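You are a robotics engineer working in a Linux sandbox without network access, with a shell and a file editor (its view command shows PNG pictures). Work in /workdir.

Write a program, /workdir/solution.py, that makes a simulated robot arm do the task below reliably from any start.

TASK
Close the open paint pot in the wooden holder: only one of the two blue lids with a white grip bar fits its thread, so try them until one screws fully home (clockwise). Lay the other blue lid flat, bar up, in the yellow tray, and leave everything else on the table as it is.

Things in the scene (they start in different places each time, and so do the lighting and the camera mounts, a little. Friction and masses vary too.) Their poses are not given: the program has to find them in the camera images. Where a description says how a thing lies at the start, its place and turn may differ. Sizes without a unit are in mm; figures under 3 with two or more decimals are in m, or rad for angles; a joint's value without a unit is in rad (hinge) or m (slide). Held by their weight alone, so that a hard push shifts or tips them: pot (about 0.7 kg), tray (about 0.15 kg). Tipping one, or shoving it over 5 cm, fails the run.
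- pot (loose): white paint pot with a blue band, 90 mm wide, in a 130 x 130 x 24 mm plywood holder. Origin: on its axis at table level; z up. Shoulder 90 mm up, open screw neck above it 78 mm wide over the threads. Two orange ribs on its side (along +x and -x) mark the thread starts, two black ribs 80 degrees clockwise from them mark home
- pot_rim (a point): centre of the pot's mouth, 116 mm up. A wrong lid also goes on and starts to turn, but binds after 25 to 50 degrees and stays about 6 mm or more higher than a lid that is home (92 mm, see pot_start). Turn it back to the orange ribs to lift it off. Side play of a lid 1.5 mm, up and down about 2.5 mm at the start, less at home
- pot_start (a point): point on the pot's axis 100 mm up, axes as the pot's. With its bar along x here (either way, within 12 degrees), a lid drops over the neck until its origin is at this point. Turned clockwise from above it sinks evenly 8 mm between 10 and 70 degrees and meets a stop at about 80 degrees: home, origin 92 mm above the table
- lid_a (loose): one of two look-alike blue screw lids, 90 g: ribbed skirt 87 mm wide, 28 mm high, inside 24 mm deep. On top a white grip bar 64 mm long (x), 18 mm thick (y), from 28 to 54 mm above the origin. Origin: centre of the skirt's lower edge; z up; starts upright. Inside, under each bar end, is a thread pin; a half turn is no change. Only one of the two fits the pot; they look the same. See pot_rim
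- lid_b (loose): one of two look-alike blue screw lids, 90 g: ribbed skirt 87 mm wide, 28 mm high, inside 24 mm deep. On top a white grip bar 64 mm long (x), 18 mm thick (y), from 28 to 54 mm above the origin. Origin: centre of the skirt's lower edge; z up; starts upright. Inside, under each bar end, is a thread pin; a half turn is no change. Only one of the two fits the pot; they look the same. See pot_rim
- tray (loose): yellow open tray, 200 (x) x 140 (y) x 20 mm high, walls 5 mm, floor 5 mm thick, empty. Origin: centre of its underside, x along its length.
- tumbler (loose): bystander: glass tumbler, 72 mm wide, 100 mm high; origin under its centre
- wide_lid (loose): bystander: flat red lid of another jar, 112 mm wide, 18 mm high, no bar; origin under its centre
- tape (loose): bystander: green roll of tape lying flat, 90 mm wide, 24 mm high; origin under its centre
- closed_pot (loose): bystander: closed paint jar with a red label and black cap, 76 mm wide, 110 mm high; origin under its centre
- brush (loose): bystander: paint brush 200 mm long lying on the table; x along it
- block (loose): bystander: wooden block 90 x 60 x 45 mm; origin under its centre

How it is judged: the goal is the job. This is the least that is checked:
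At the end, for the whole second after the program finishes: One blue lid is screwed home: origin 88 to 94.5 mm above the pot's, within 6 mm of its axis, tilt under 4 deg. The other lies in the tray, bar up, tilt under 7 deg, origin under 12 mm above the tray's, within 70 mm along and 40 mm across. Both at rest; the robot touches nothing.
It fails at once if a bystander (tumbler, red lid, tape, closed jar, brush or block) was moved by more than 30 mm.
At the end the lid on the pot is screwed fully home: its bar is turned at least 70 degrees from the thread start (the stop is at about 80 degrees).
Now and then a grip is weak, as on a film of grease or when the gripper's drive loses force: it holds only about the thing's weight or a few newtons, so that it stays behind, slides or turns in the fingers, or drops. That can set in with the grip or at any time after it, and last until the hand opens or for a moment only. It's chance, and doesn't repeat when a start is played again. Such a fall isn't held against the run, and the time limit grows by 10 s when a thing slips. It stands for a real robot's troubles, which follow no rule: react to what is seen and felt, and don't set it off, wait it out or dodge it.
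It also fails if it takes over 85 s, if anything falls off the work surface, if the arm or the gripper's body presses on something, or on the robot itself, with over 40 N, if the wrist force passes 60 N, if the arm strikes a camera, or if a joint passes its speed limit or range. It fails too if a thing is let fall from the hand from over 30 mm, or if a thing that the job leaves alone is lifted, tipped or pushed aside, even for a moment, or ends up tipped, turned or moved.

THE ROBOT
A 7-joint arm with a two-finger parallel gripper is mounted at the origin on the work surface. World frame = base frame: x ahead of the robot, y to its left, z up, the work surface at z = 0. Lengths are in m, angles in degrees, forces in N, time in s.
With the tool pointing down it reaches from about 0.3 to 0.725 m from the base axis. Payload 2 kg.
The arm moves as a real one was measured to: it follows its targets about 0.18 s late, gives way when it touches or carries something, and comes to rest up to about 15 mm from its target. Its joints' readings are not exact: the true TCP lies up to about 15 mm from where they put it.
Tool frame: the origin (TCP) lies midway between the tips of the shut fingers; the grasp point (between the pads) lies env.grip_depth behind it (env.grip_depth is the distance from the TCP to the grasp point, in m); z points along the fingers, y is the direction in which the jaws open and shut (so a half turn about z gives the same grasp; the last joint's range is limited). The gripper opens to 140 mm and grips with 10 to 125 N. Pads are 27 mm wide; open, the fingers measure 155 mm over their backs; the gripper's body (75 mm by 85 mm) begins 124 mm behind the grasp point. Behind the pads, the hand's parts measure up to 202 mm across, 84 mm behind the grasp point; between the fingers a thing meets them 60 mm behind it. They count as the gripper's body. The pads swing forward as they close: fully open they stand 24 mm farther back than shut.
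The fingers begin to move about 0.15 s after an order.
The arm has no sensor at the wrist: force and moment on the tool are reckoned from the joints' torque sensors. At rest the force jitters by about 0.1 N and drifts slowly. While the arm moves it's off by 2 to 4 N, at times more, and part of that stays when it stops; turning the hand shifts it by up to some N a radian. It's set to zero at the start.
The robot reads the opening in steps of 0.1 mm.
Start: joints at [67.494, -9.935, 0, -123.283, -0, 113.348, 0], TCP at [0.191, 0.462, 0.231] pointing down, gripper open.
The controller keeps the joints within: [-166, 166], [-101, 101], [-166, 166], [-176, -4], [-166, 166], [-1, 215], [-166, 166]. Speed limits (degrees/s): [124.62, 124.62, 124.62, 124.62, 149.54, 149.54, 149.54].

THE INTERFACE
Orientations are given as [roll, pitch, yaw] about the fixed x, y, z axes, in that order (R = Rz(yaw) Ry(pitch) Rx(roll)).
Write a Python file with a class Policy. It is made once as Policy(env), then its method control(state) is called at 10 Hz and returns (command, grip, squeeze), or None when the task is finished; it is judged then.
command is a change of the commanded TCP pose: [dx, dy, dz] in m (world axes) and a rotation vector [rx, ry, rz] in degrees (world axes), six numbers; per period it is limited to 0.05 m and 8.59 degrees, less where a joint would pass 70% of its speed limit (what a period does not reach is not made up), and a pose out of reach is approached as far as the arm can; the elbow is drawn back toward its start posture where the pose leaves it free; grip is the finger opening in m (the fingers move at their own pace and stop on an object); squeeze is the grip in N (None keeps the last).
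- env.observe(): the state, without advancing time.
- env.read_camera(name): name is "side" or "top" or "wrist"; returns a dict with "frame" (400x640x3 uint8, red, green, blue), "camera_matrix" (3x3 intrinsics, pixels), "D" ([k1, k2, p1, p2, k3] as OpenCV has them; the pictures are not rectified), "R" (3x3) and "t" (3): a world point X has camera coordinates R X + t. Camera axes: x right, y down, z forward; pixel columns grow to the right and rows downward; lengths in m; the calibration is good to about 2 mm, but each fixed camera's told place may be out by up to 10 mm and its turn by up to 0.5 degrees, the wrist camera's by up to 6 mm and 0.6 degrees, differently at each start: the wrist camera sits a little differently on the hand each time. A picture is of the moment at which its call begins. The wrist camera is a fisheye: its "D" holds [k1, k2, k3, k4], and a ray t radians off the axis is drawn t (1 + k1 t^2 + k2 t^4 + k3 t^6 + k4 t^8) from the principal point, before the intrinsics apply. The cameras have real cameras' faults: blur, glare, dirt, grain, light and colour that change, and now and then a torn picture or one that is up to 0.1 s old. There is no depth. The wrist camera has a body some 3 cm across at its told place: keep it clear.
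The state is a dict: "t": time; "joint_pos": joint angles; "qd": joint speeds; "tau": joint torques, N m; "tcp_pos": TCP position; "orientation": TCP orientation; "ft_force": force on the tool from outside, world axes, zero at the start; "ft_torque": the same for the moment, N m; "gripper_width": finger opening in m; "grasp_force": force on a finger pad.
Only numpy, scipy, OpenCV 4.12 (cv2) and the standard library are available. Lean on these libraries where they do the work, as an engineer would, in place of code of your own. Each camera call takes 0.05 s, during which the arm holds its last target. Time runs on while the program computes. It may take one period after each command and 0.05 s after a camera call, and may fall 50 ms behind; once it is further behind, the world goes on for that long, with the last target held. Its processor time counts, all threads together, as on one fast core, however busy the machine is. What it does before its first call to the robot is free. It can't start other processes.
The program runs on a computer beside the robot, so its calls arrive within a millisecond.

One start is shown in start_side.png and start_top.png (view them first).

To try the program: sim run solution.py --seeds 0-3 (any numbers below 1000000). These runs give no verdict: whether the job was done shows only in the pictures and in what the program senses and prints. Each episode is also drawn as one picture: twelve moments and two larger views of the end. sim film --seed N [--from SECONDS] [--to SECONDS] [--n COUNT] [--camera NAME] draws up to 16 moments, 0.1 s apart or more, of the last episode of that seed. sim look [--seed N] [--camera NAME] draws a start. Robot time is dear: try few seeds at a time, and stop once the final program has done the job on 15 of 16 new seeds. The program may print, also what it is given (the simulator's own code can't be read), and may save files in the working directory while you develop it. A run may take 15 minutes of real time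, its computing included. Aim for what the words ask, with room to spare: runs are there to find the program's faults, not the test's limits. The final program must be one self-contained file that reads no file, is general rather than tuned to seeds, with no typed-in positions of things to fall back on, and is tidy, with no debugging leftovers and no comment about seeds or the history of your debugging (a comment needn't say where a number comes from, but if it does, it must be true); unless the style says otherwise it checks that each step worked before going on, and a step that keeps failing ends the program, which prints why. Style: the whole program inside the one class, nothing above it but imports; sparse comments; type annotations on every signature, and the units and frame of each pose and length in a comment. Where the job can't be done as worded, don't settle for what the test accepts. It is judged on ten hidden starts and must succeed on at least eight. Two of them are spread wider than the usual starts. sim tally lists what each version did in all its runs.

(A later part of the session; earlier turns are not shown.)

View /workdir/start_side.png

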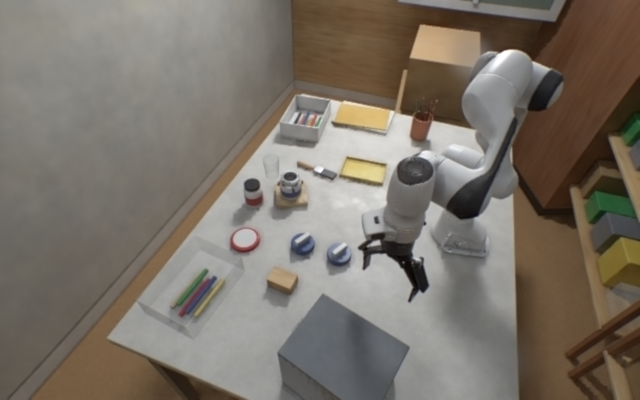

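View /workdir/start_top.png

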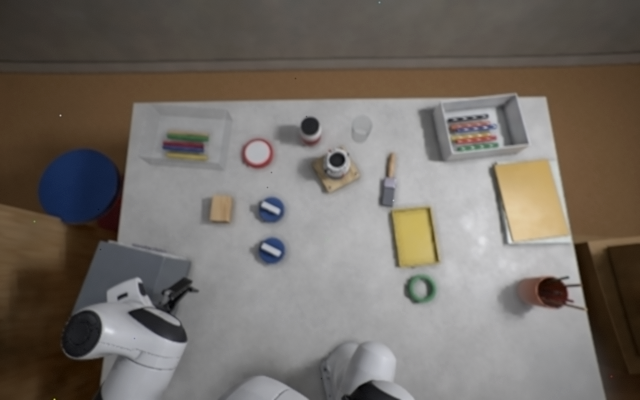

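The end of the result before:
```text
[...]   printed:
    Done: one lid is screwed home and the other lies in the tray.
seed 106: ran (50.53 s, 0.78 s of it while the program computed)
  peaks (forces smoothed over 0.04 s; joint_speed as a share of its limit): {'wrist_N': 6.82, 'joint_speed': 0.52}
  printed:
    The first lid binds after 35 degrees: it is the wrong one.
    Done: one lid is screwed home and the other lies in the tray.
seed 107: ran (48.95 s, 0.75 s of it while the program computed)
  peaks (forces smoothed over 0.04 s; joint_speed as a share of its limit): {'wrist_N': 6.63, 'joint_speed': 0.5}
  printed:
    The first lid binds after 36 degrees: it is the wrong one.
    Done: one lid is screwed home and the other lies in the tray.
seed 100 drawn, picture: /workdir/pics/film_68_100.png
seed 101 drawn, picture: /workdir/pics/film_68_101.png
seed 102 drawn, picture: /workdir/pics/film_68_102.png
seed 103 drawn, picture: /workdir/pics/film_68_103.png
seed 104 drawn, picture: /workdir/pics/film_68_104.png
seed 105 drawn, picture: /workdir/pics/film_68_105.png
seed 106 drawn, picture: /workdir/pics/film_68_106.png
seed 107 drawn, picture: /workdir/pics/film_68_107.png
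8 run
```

```bash
cd /workdir && sim run solution.py --seeds 108-115; sim tally solution.py; python3 - <<'E'
import cv2,glob,numpy as np
for name,rng in(('a',range(100,108)),('b',range(108,116))):
    T=[]
    for s in rng:
        im=cv2.imread(sorted(glob.glob(f'pics/film_*_{s}.png'))[-1])[675:]
        t=np.hstack([im[60:360,150:450],cv2.resize(im[:,600:],(400,300),interpolation=cv2.INTER_AREA)])
        cv2.putText(t,str(s),(5,20),0,.7,(0,0,255),2); T.append(t)
    cv2.imwrite(f'end_{name}.png',np.vstack([np.hstack(T[i:i+2]) for i in range(0,8,2)]))
E
```

```text
seed 108: ran (52.78 s, 0.68 s of it while the program computed)
  peaks (forces smoothed over 0.04 s; joint_speed as a share of its limit): {'wrist_N': 7.24, 'joint_speed': 0.46}
  printed:
    Setback: the lid slipped out of the fingers.
    The first lid binds after 35 degrees: it is the wrong one.
    Done: one lid is screwed home and the other lies in the tray.
seed 109: ran (44.79 s, 0.64 s of it while the program computed)
  peaks (forces smoothed over 0.04 s; joint_speed as a share of its limit): {'wrist_N': 6.69, 'joint_speed': 0.31}
  printed:
    Setback: the lid slipped out of the fingers.
    Done: one lid is screwed home and the other lies in the tray.
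seed 110: ran (47.73 s, 0.72 s of it while the program computed)
  peaks (forces smoothed over 0.04 s; joint_speed as a share of its limit): {'wrist_N': 6.44, 'joint_speed': 0.54}
  printed:
    The first lid binds after 34 degrees: it is the wrong one.
    Done: one lid is screwed home and the other lies in the tray.
seed 111: ran (69.77 s, 1.57 s of it while the program computed)
  peaks (forces smoothed over 0.04 s; joint_speed as a share of its limit): {'wrist_N': 7.82, 'joint_speed': 0.4}
  printed:
    Setback: the lid slipped out of the fingers.
    Setback: the lid slipped out of the fingers.
    The first lid binds after 32 degrees: it is the wrong one.
    Setback: the released lid is not fully home.
    Done: one lid is screwed home and the other lies in the tray.
seed 112: ran (61.37 s, 1.27 s of it while the program computed)
  peaks (forces smoothed over 0.04 s; joint_speed as a share of its limit): {'wrist_N': 8.31, 'joint_speed': 0.32}
  printed:
    The first lid binds after 35 degrees: it is the wrong one.
    Setback: the grip gave way while turning.
    Done: one lid is screwed home and the other lies in the tray.
seed 113: ran (39.21 s, 0.76 s of it while the program computed)
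  peaks (forces smoothed over 0.04 s; joint_speed as a share of its limit): {'wrist_N': 7.16, 'joint_speed': 0.42}
  printed:
    Done: one lid is screwed home and the other lies in the tray.
seed 114: ran (50.63 s, 0.68 s of it while the program computed)
  peaks (forces smoothed over 0.04 s; joint_speed as a share of its limit): {'wrist_N': 7.88, 'joint_speed': 0.29}
  printed:
    Setback: the lid slipped out of the fingers.
    The first lid binds after 35 degrees: it is the wrong one.
    Done: one lid is screwed home and the other lies in the tray.
seed 115: ran (38.7 s, 0.8 s of it while the program computed)
  peaks (forces smoothed over 0.04 s; joint_speed as a share of its limit): {'wrist_N': 7.94, 'joint_speed': 0.41}
  printed:
    Done: one lid is screwed home and the other lies in the tray.
seed 108 drawn, picture: /workdir/pics/film_76_108.png
seed 109 drawn, picture: /workdir/pics/film_76_109.png
seed 110 drawn, picture: /workdir/pics/film_76_110.png
seed 111 drawn, picture: /workdir/pics/film_76_111.png
seed 112 drawn, picture: /workdir/pics/film_76_112.png
seed 113 drawn, picture: /workdir/pics/film_76_113.png
seed 114 drawn, picture: /workdir/pics/film_76_114.png
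seed 115 drawn, picture: /workdir/pics/film_76_115.png
8 run
version 1, probe0.py: 20 runs, on seeds 0-19; peak wrist force 0 N, highest fall 0 mm, largest shift of a thing to be left alone 0 mm
version 2, probe1.py: 1 runs, on seeds 4; peak wrist force 2 N, highest fall 0 mm, largest shift of a thing to be left alone 0 mm
version 3, dev.py: 4 runs, on seeds 4-6; peak wrist force 16 N, highest fall 0 mm, largest shift of a thing to be left alone 0 mm
version 4, dev.py: 25 runs, on seeds 6-13,20-27,30-37; peak wrist force 9 N, highest fall 132 mm, largest shift of a thing to be left alone 0 mm
version 5, fA.py: 3 runs, on seeds 14-15; peak wrist force 9 N, highest fall 7 mm, largest shift of a thing to be left alone 0 mm
version 6, fB.py: 5 runs, on seeds 16-18; peak wrist force 22 N, highest fall 9 mm, largest shift of a thing to be left alone 0 mm
version 7, fC.py: 2 runs, on seeds 28-29; peak wrist force 7 N, highest fall 0 mm, largest shift of a thing to be left alone 0 mm
version 8, solution.py as it stands: 16 runs, on seeds 100-115; peak wrist force 8 N, highest fall 0 mm, largest shift of a thing to be left alone 0 mm
```

View /workdir/end_a.png

View /workdir/end_b.png

View /workdir/pics/film_76_111.png

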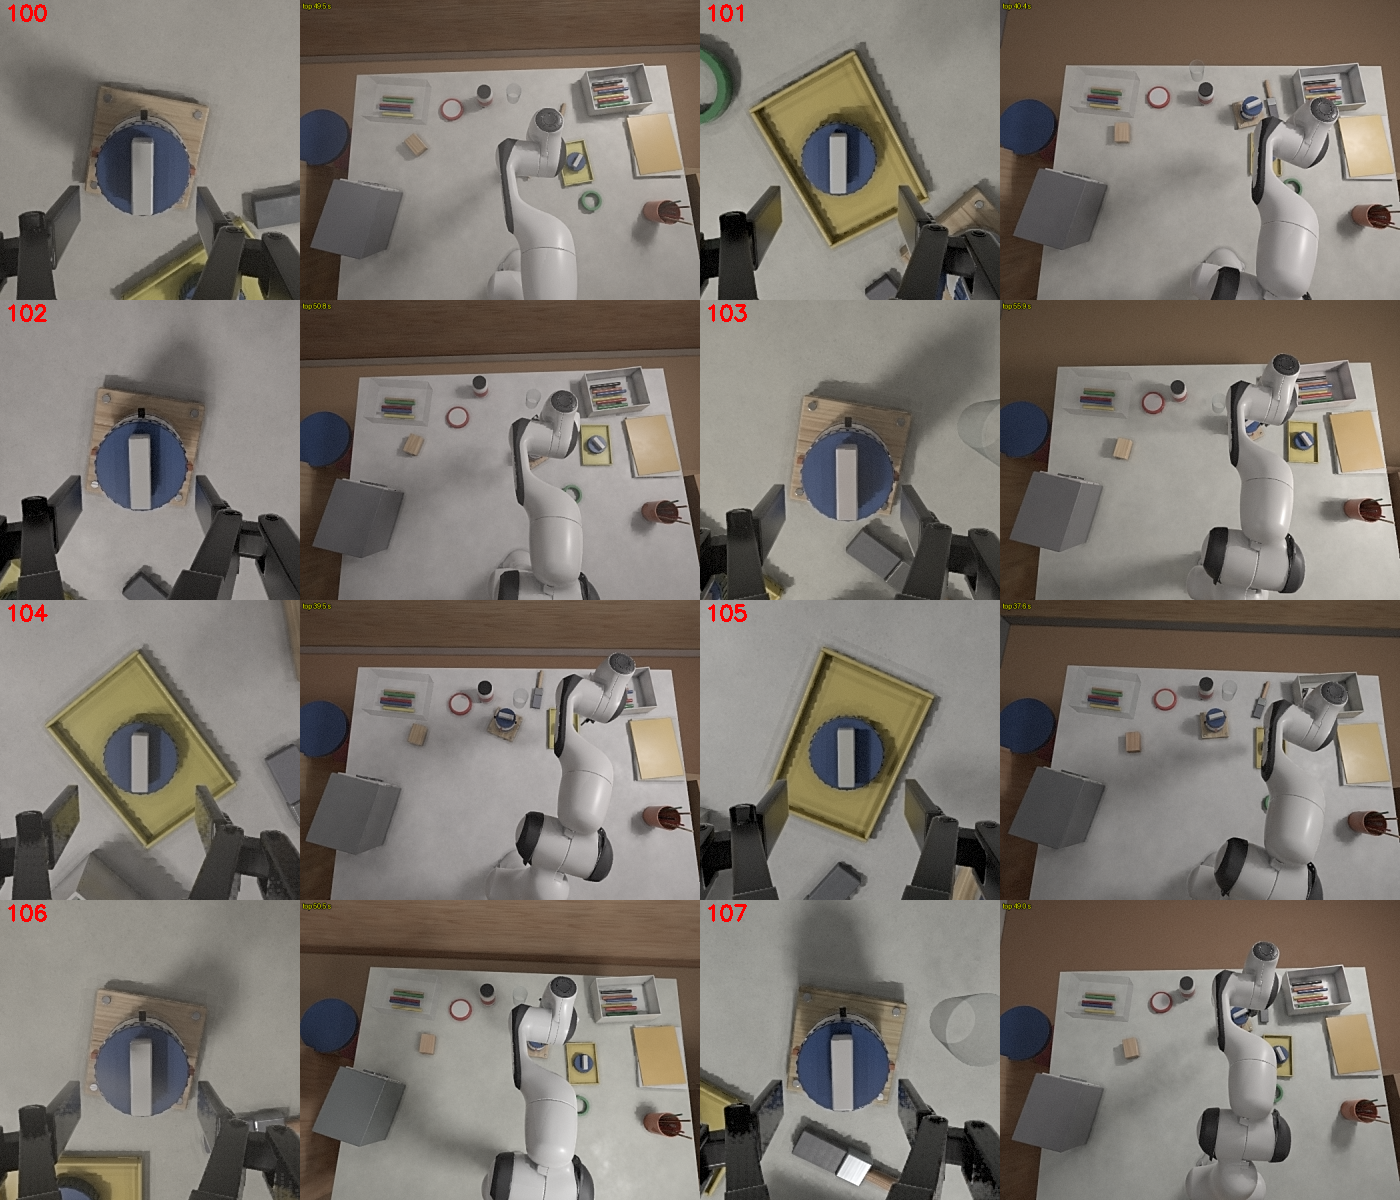

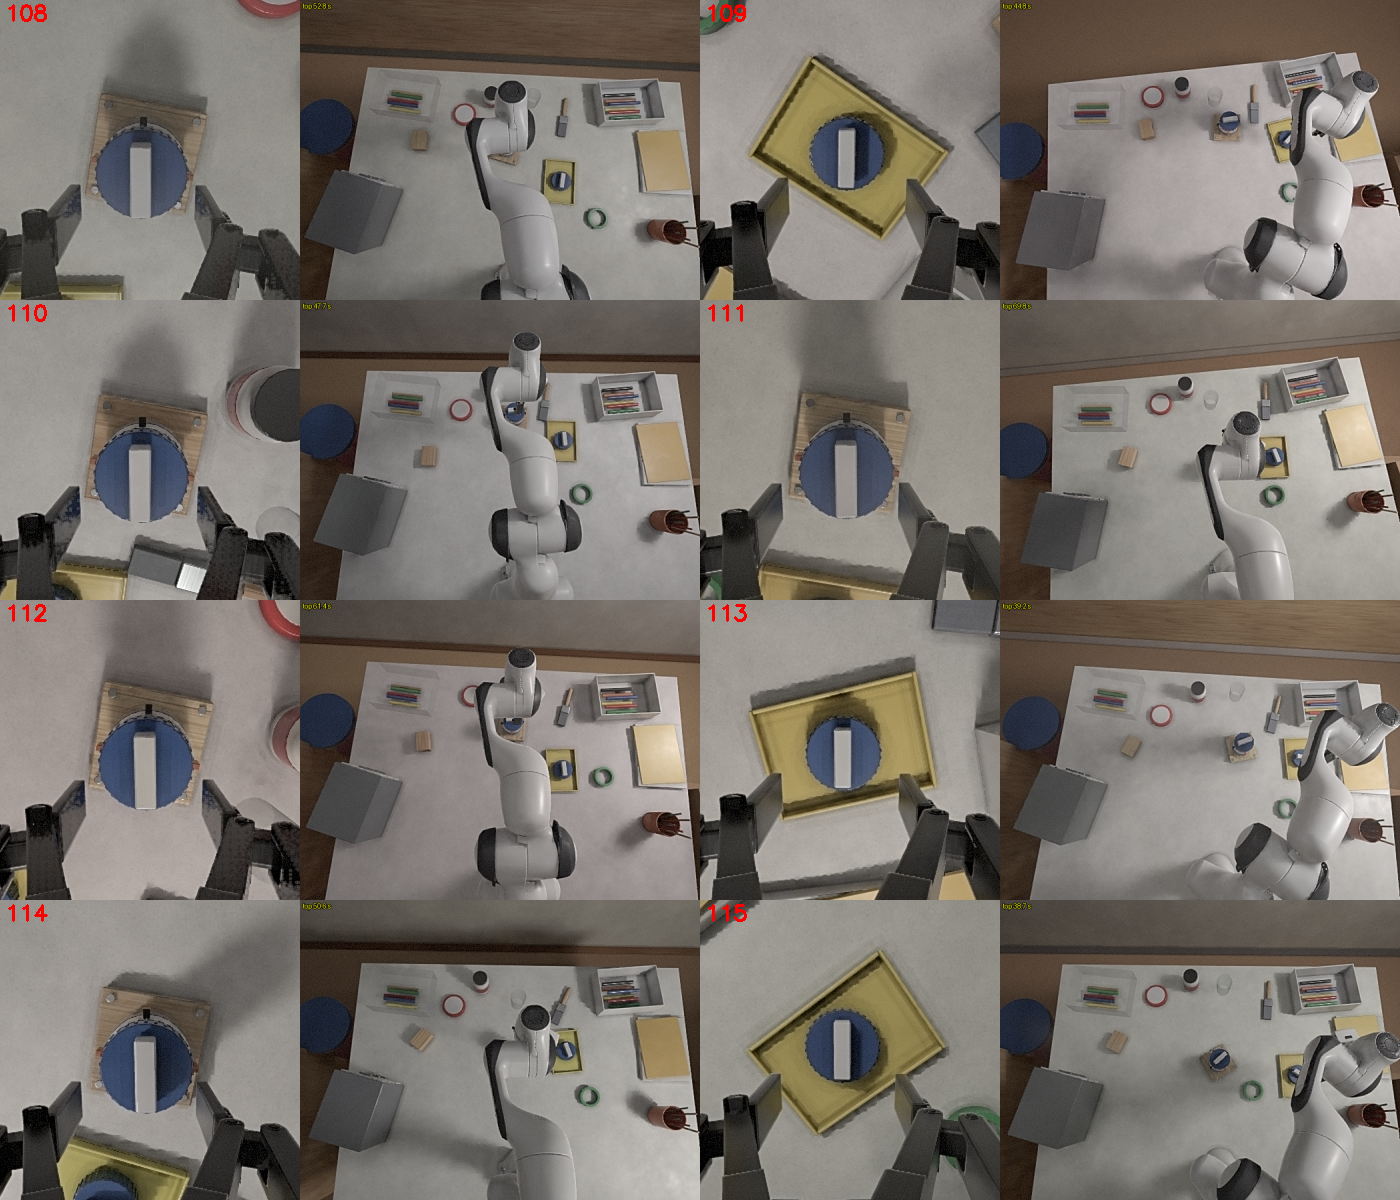

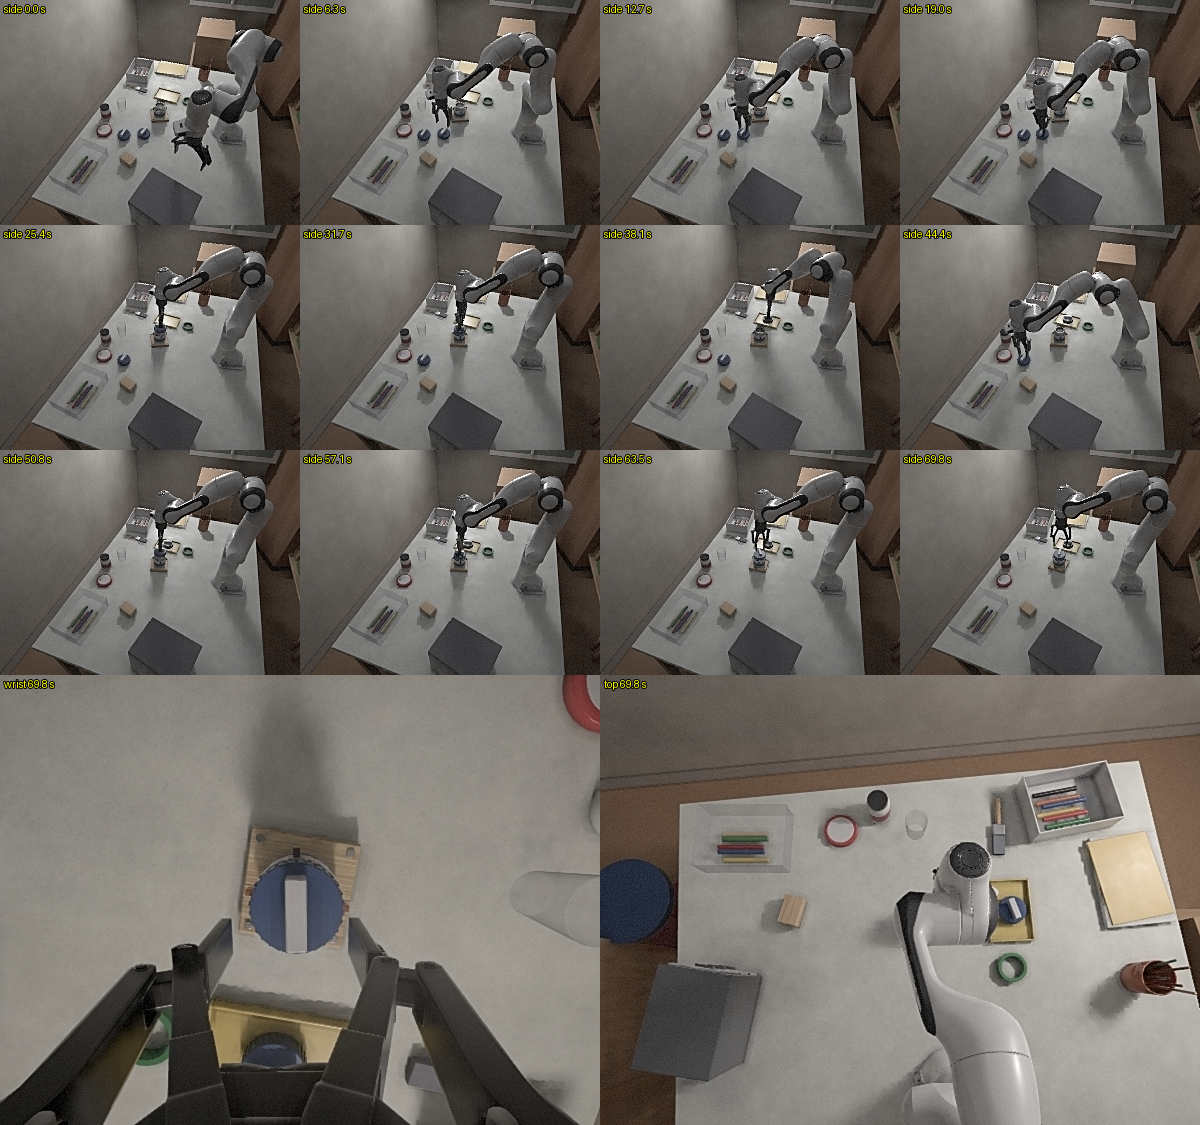

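```bash
cd /workdir && for s in "101 21 26" "104 21 26" "105 20 25" "109 26 32" "113 21 26" "115 21 26"; do set -- $s; sim film --seed $1 --from $2 --to $3 --n 4 --camera wrist; done; sim film --seed 111 --from 7.5 --to 16.5 --n 16 --camera wrist; cp $(ls -t pics/* | head -1) s111a.png; sim film --seed 111 --from 55 --to 69 --n 16 --camera wrist; ls -t pics | head
```

```text
picture: /workdir/pics/part_1_101.png
picture: /workdir/pics/part_2_104.png
picture: /workdir/pics/part_3_105.png
picture: /workdir/pics/part_4_109.png
picture: /workdir/pics/part_5_113.png
picture: /workdir/pics/part_6_115.png
picture: /workdir/pics/part_7_111.png
picture: /workdir/pics/part_8_111.png
part_8_111.png
part_7_111.png
part_6_115.png
part_5_113.png
part_4_109.png
part_3_105.png
part_2_104.png
part_1_101.png
film_76_115.png
film_76_114.png
```

```bash
cd /workdir && python3 - <<'E'
import cv2,glob,numpy as np
ims=[cv2.imread(f) for f in sorted(glob.glob('pics/part_[1-6]_1*.png'))]; print([i.shape for i in ims])
ims=[cv2.resize(i,None,fx=800/i.shape[1],fy=800/i.shape[1],interpolation=cv2.INTER_AREA) for i in ims]
cv2.imwrite('six.png',np.vstack([np.hstack(ims[i:i+2]) for i in (0,2,4)]))
E
```

View /workdir/six.png

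View /workdir/pics/part_7_111.png

View /workdir/pics/part_8_111.png

```text
[(900, 1200, 3), (900, 1200, 3), (900, 1200, 3), (900, 1200, 3), (900, 1200, 3), (900, 1200, 3)]
```

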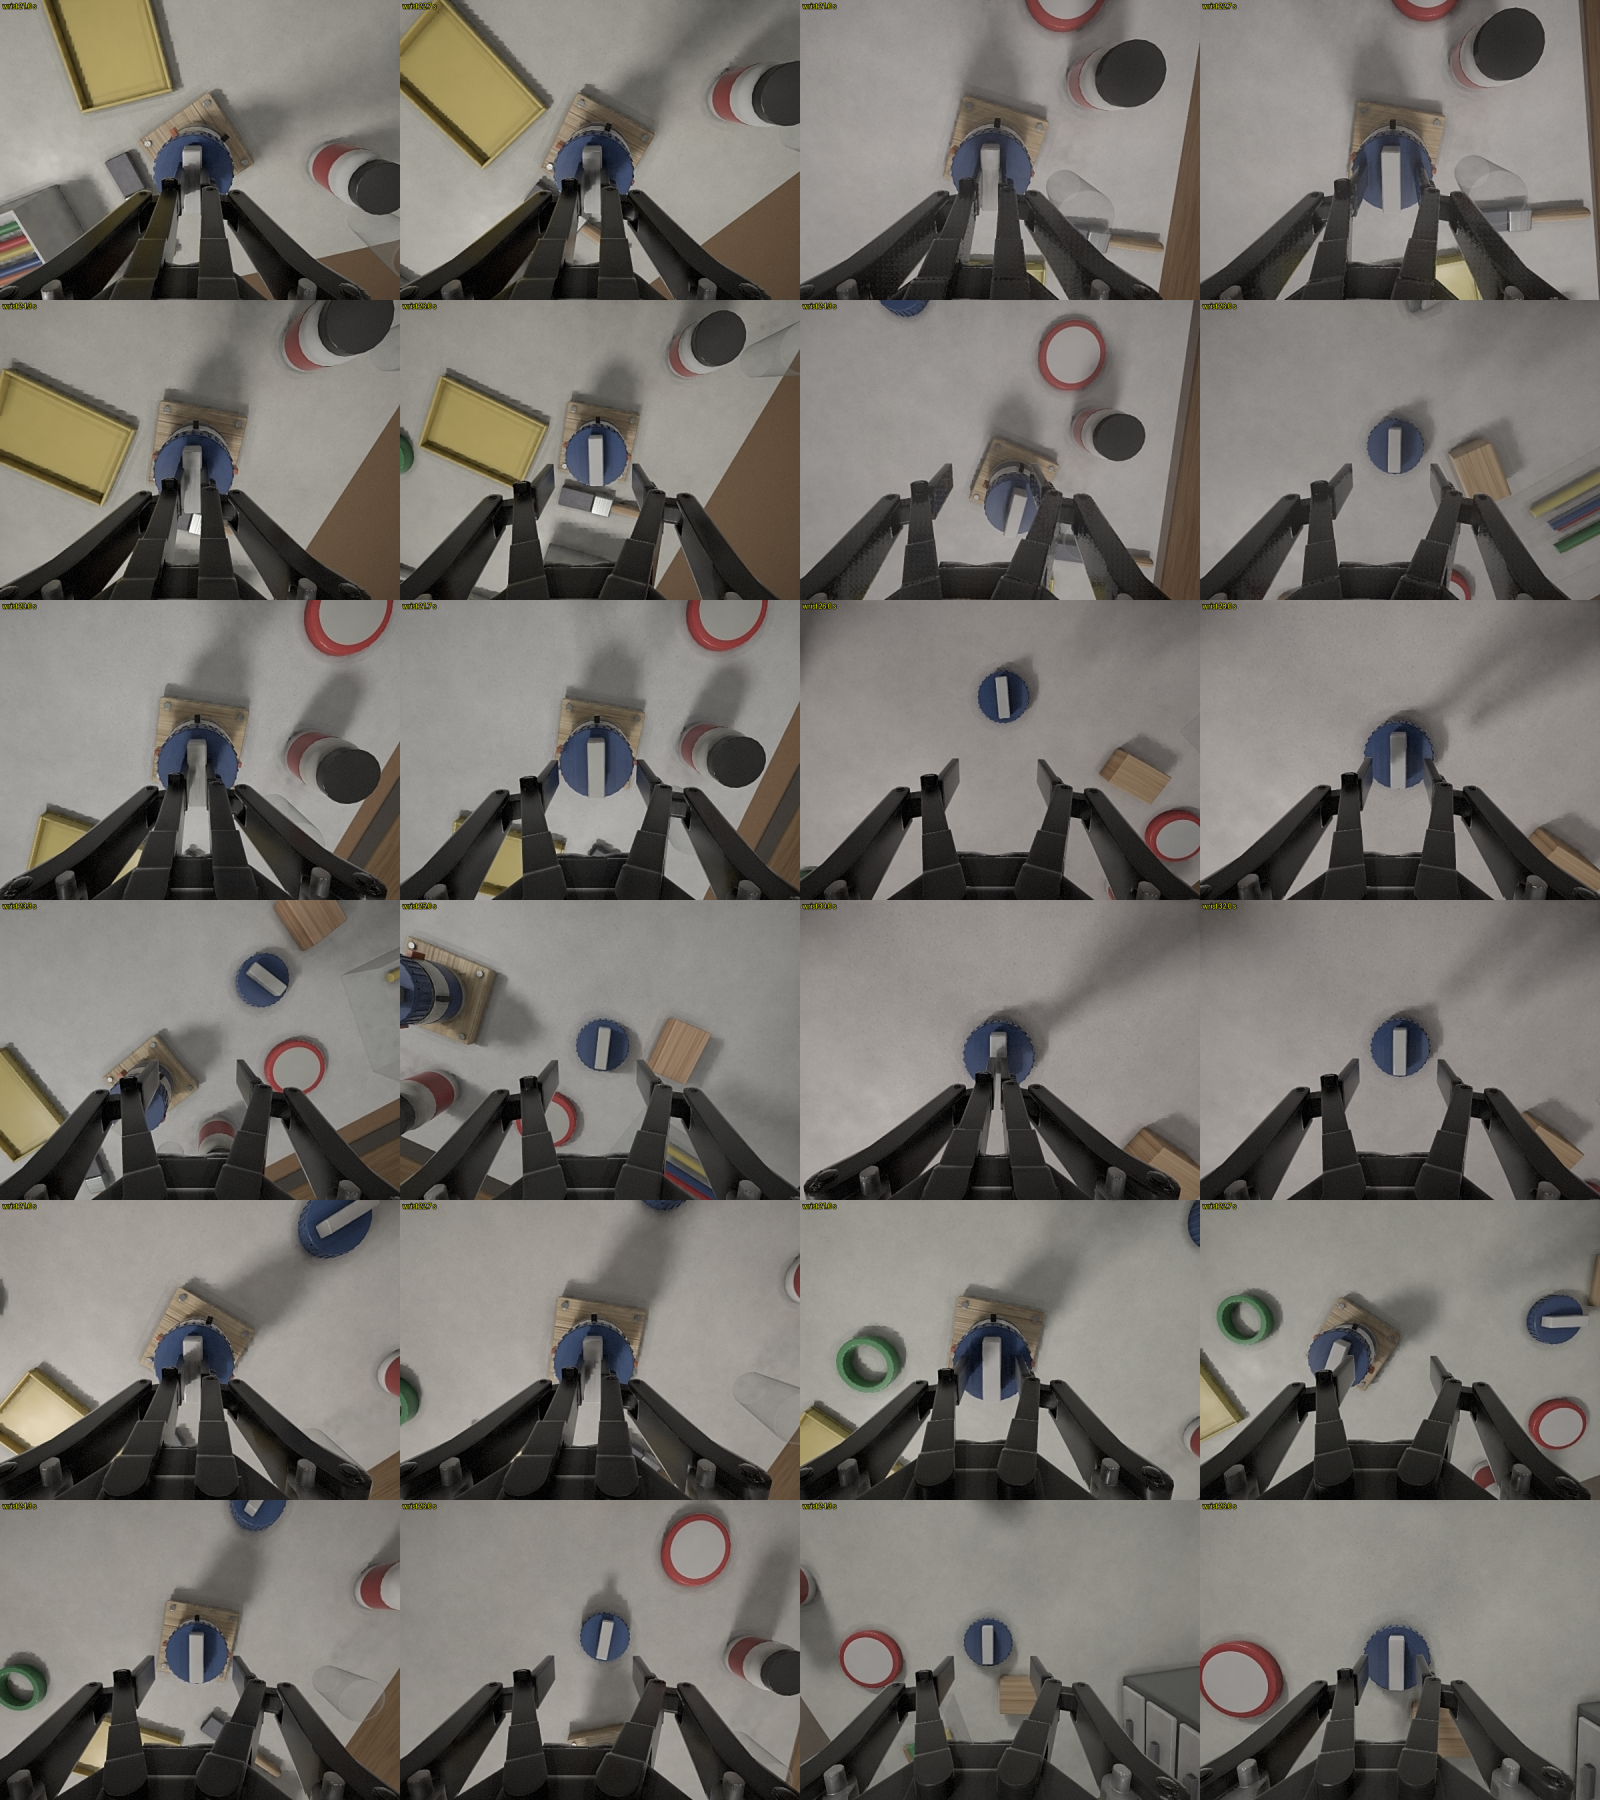

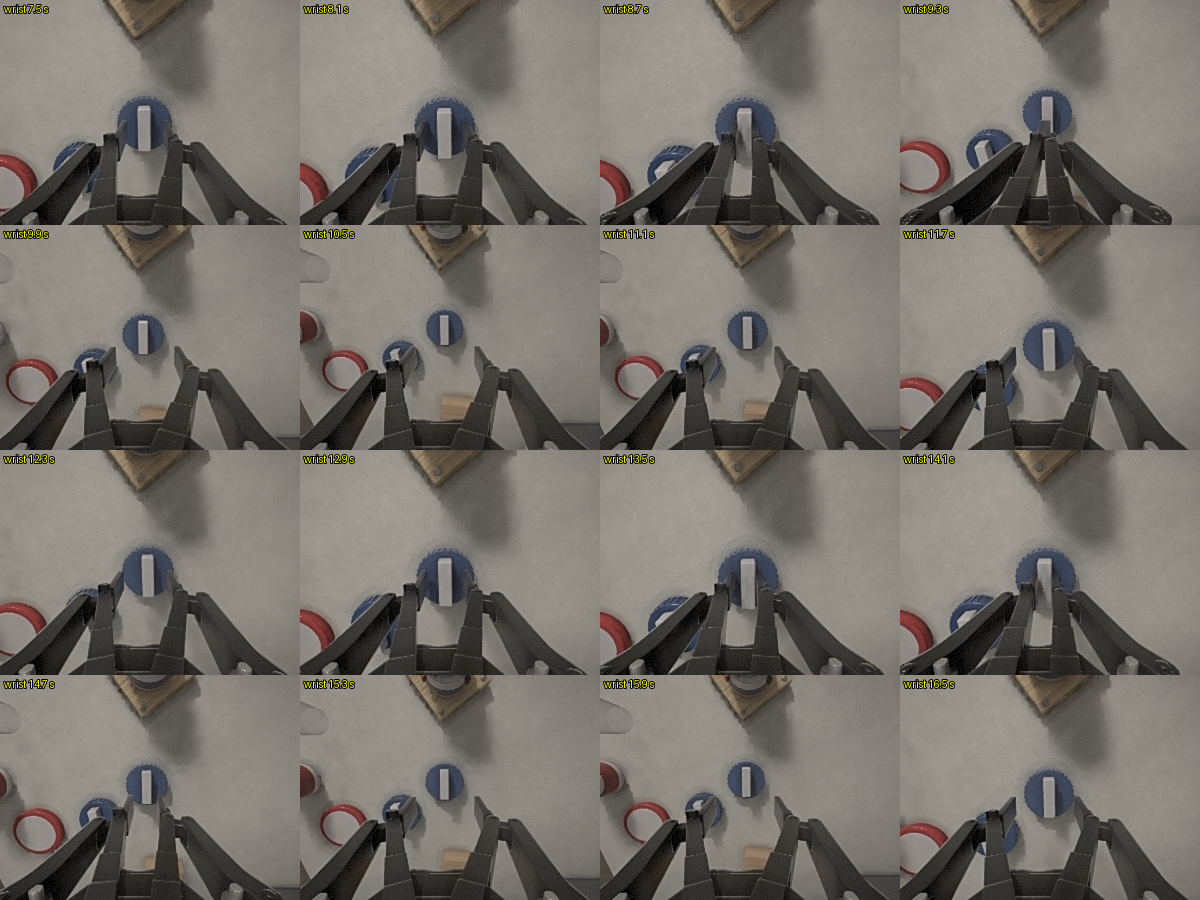

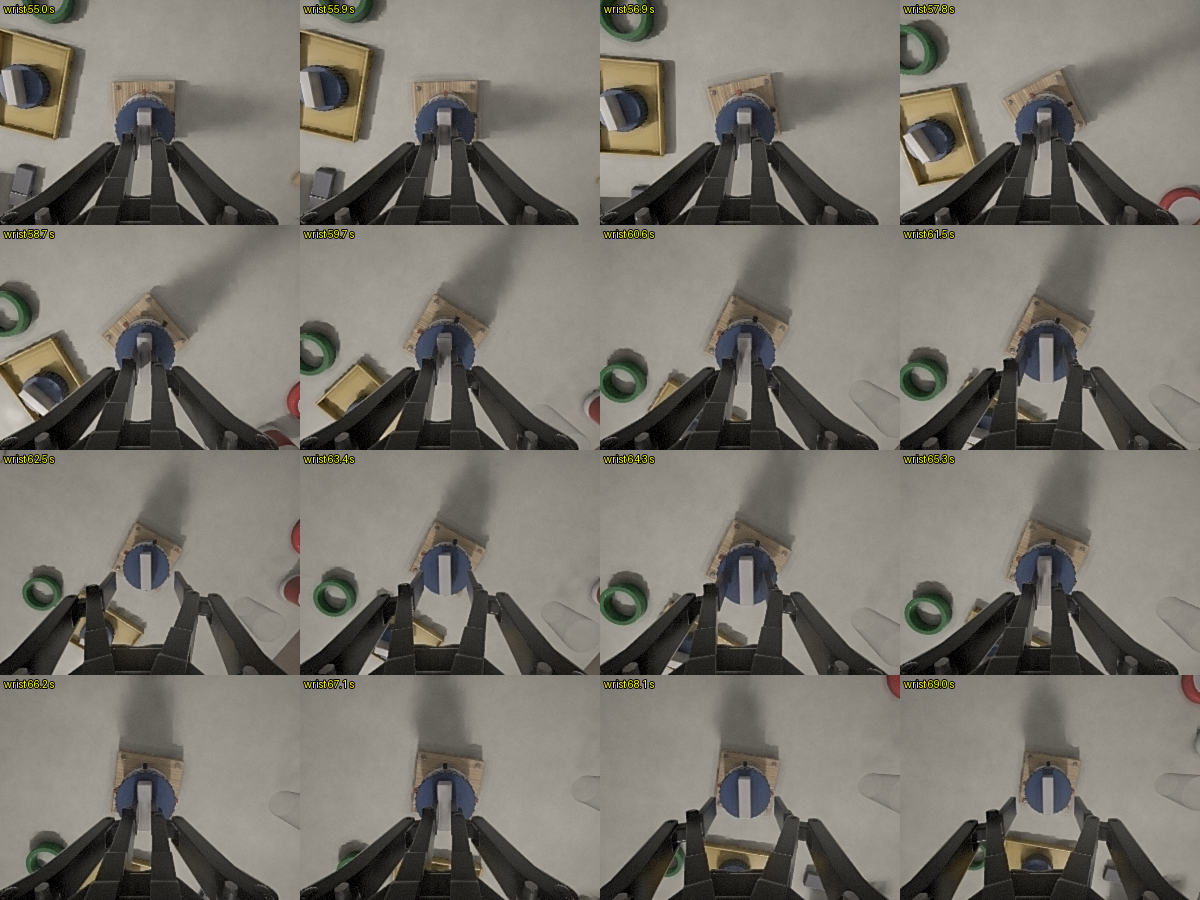

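```bash
cd /workdir && sim film --seed 109 --from 21.5 --to 24.5 --n 4 --camera wrist && cp "pics/$(ls -t pics | head -1)" m.png; sim tally solution.py | tail -1
```

View /workdir/m.png

```text
picture: /workdir/pics/part_9_109.png
version 8, solution.py as it stands: 16 runs, on seeds 100-115; peak wrist force 8 N, highest fall 0 mm, largest shift of a thing to be left alone 0 mm
```

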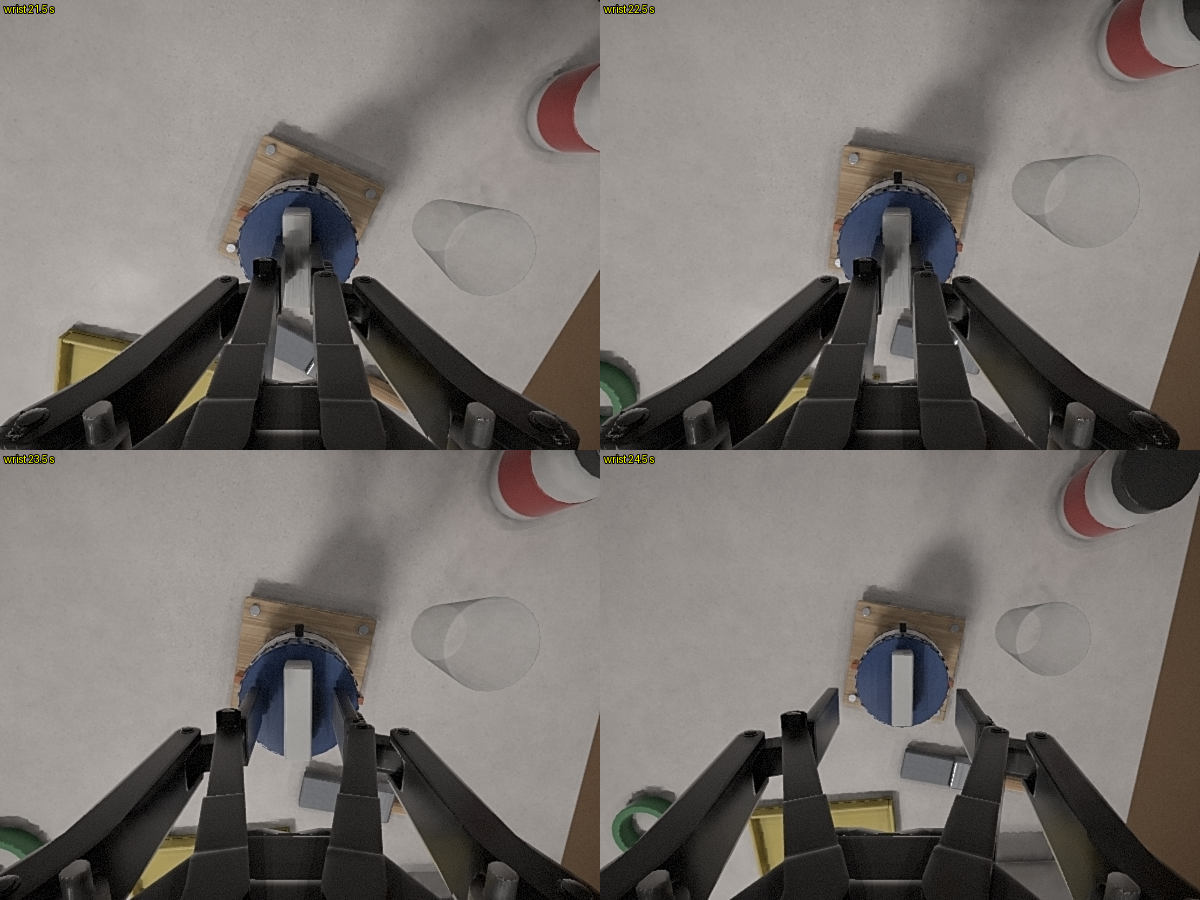

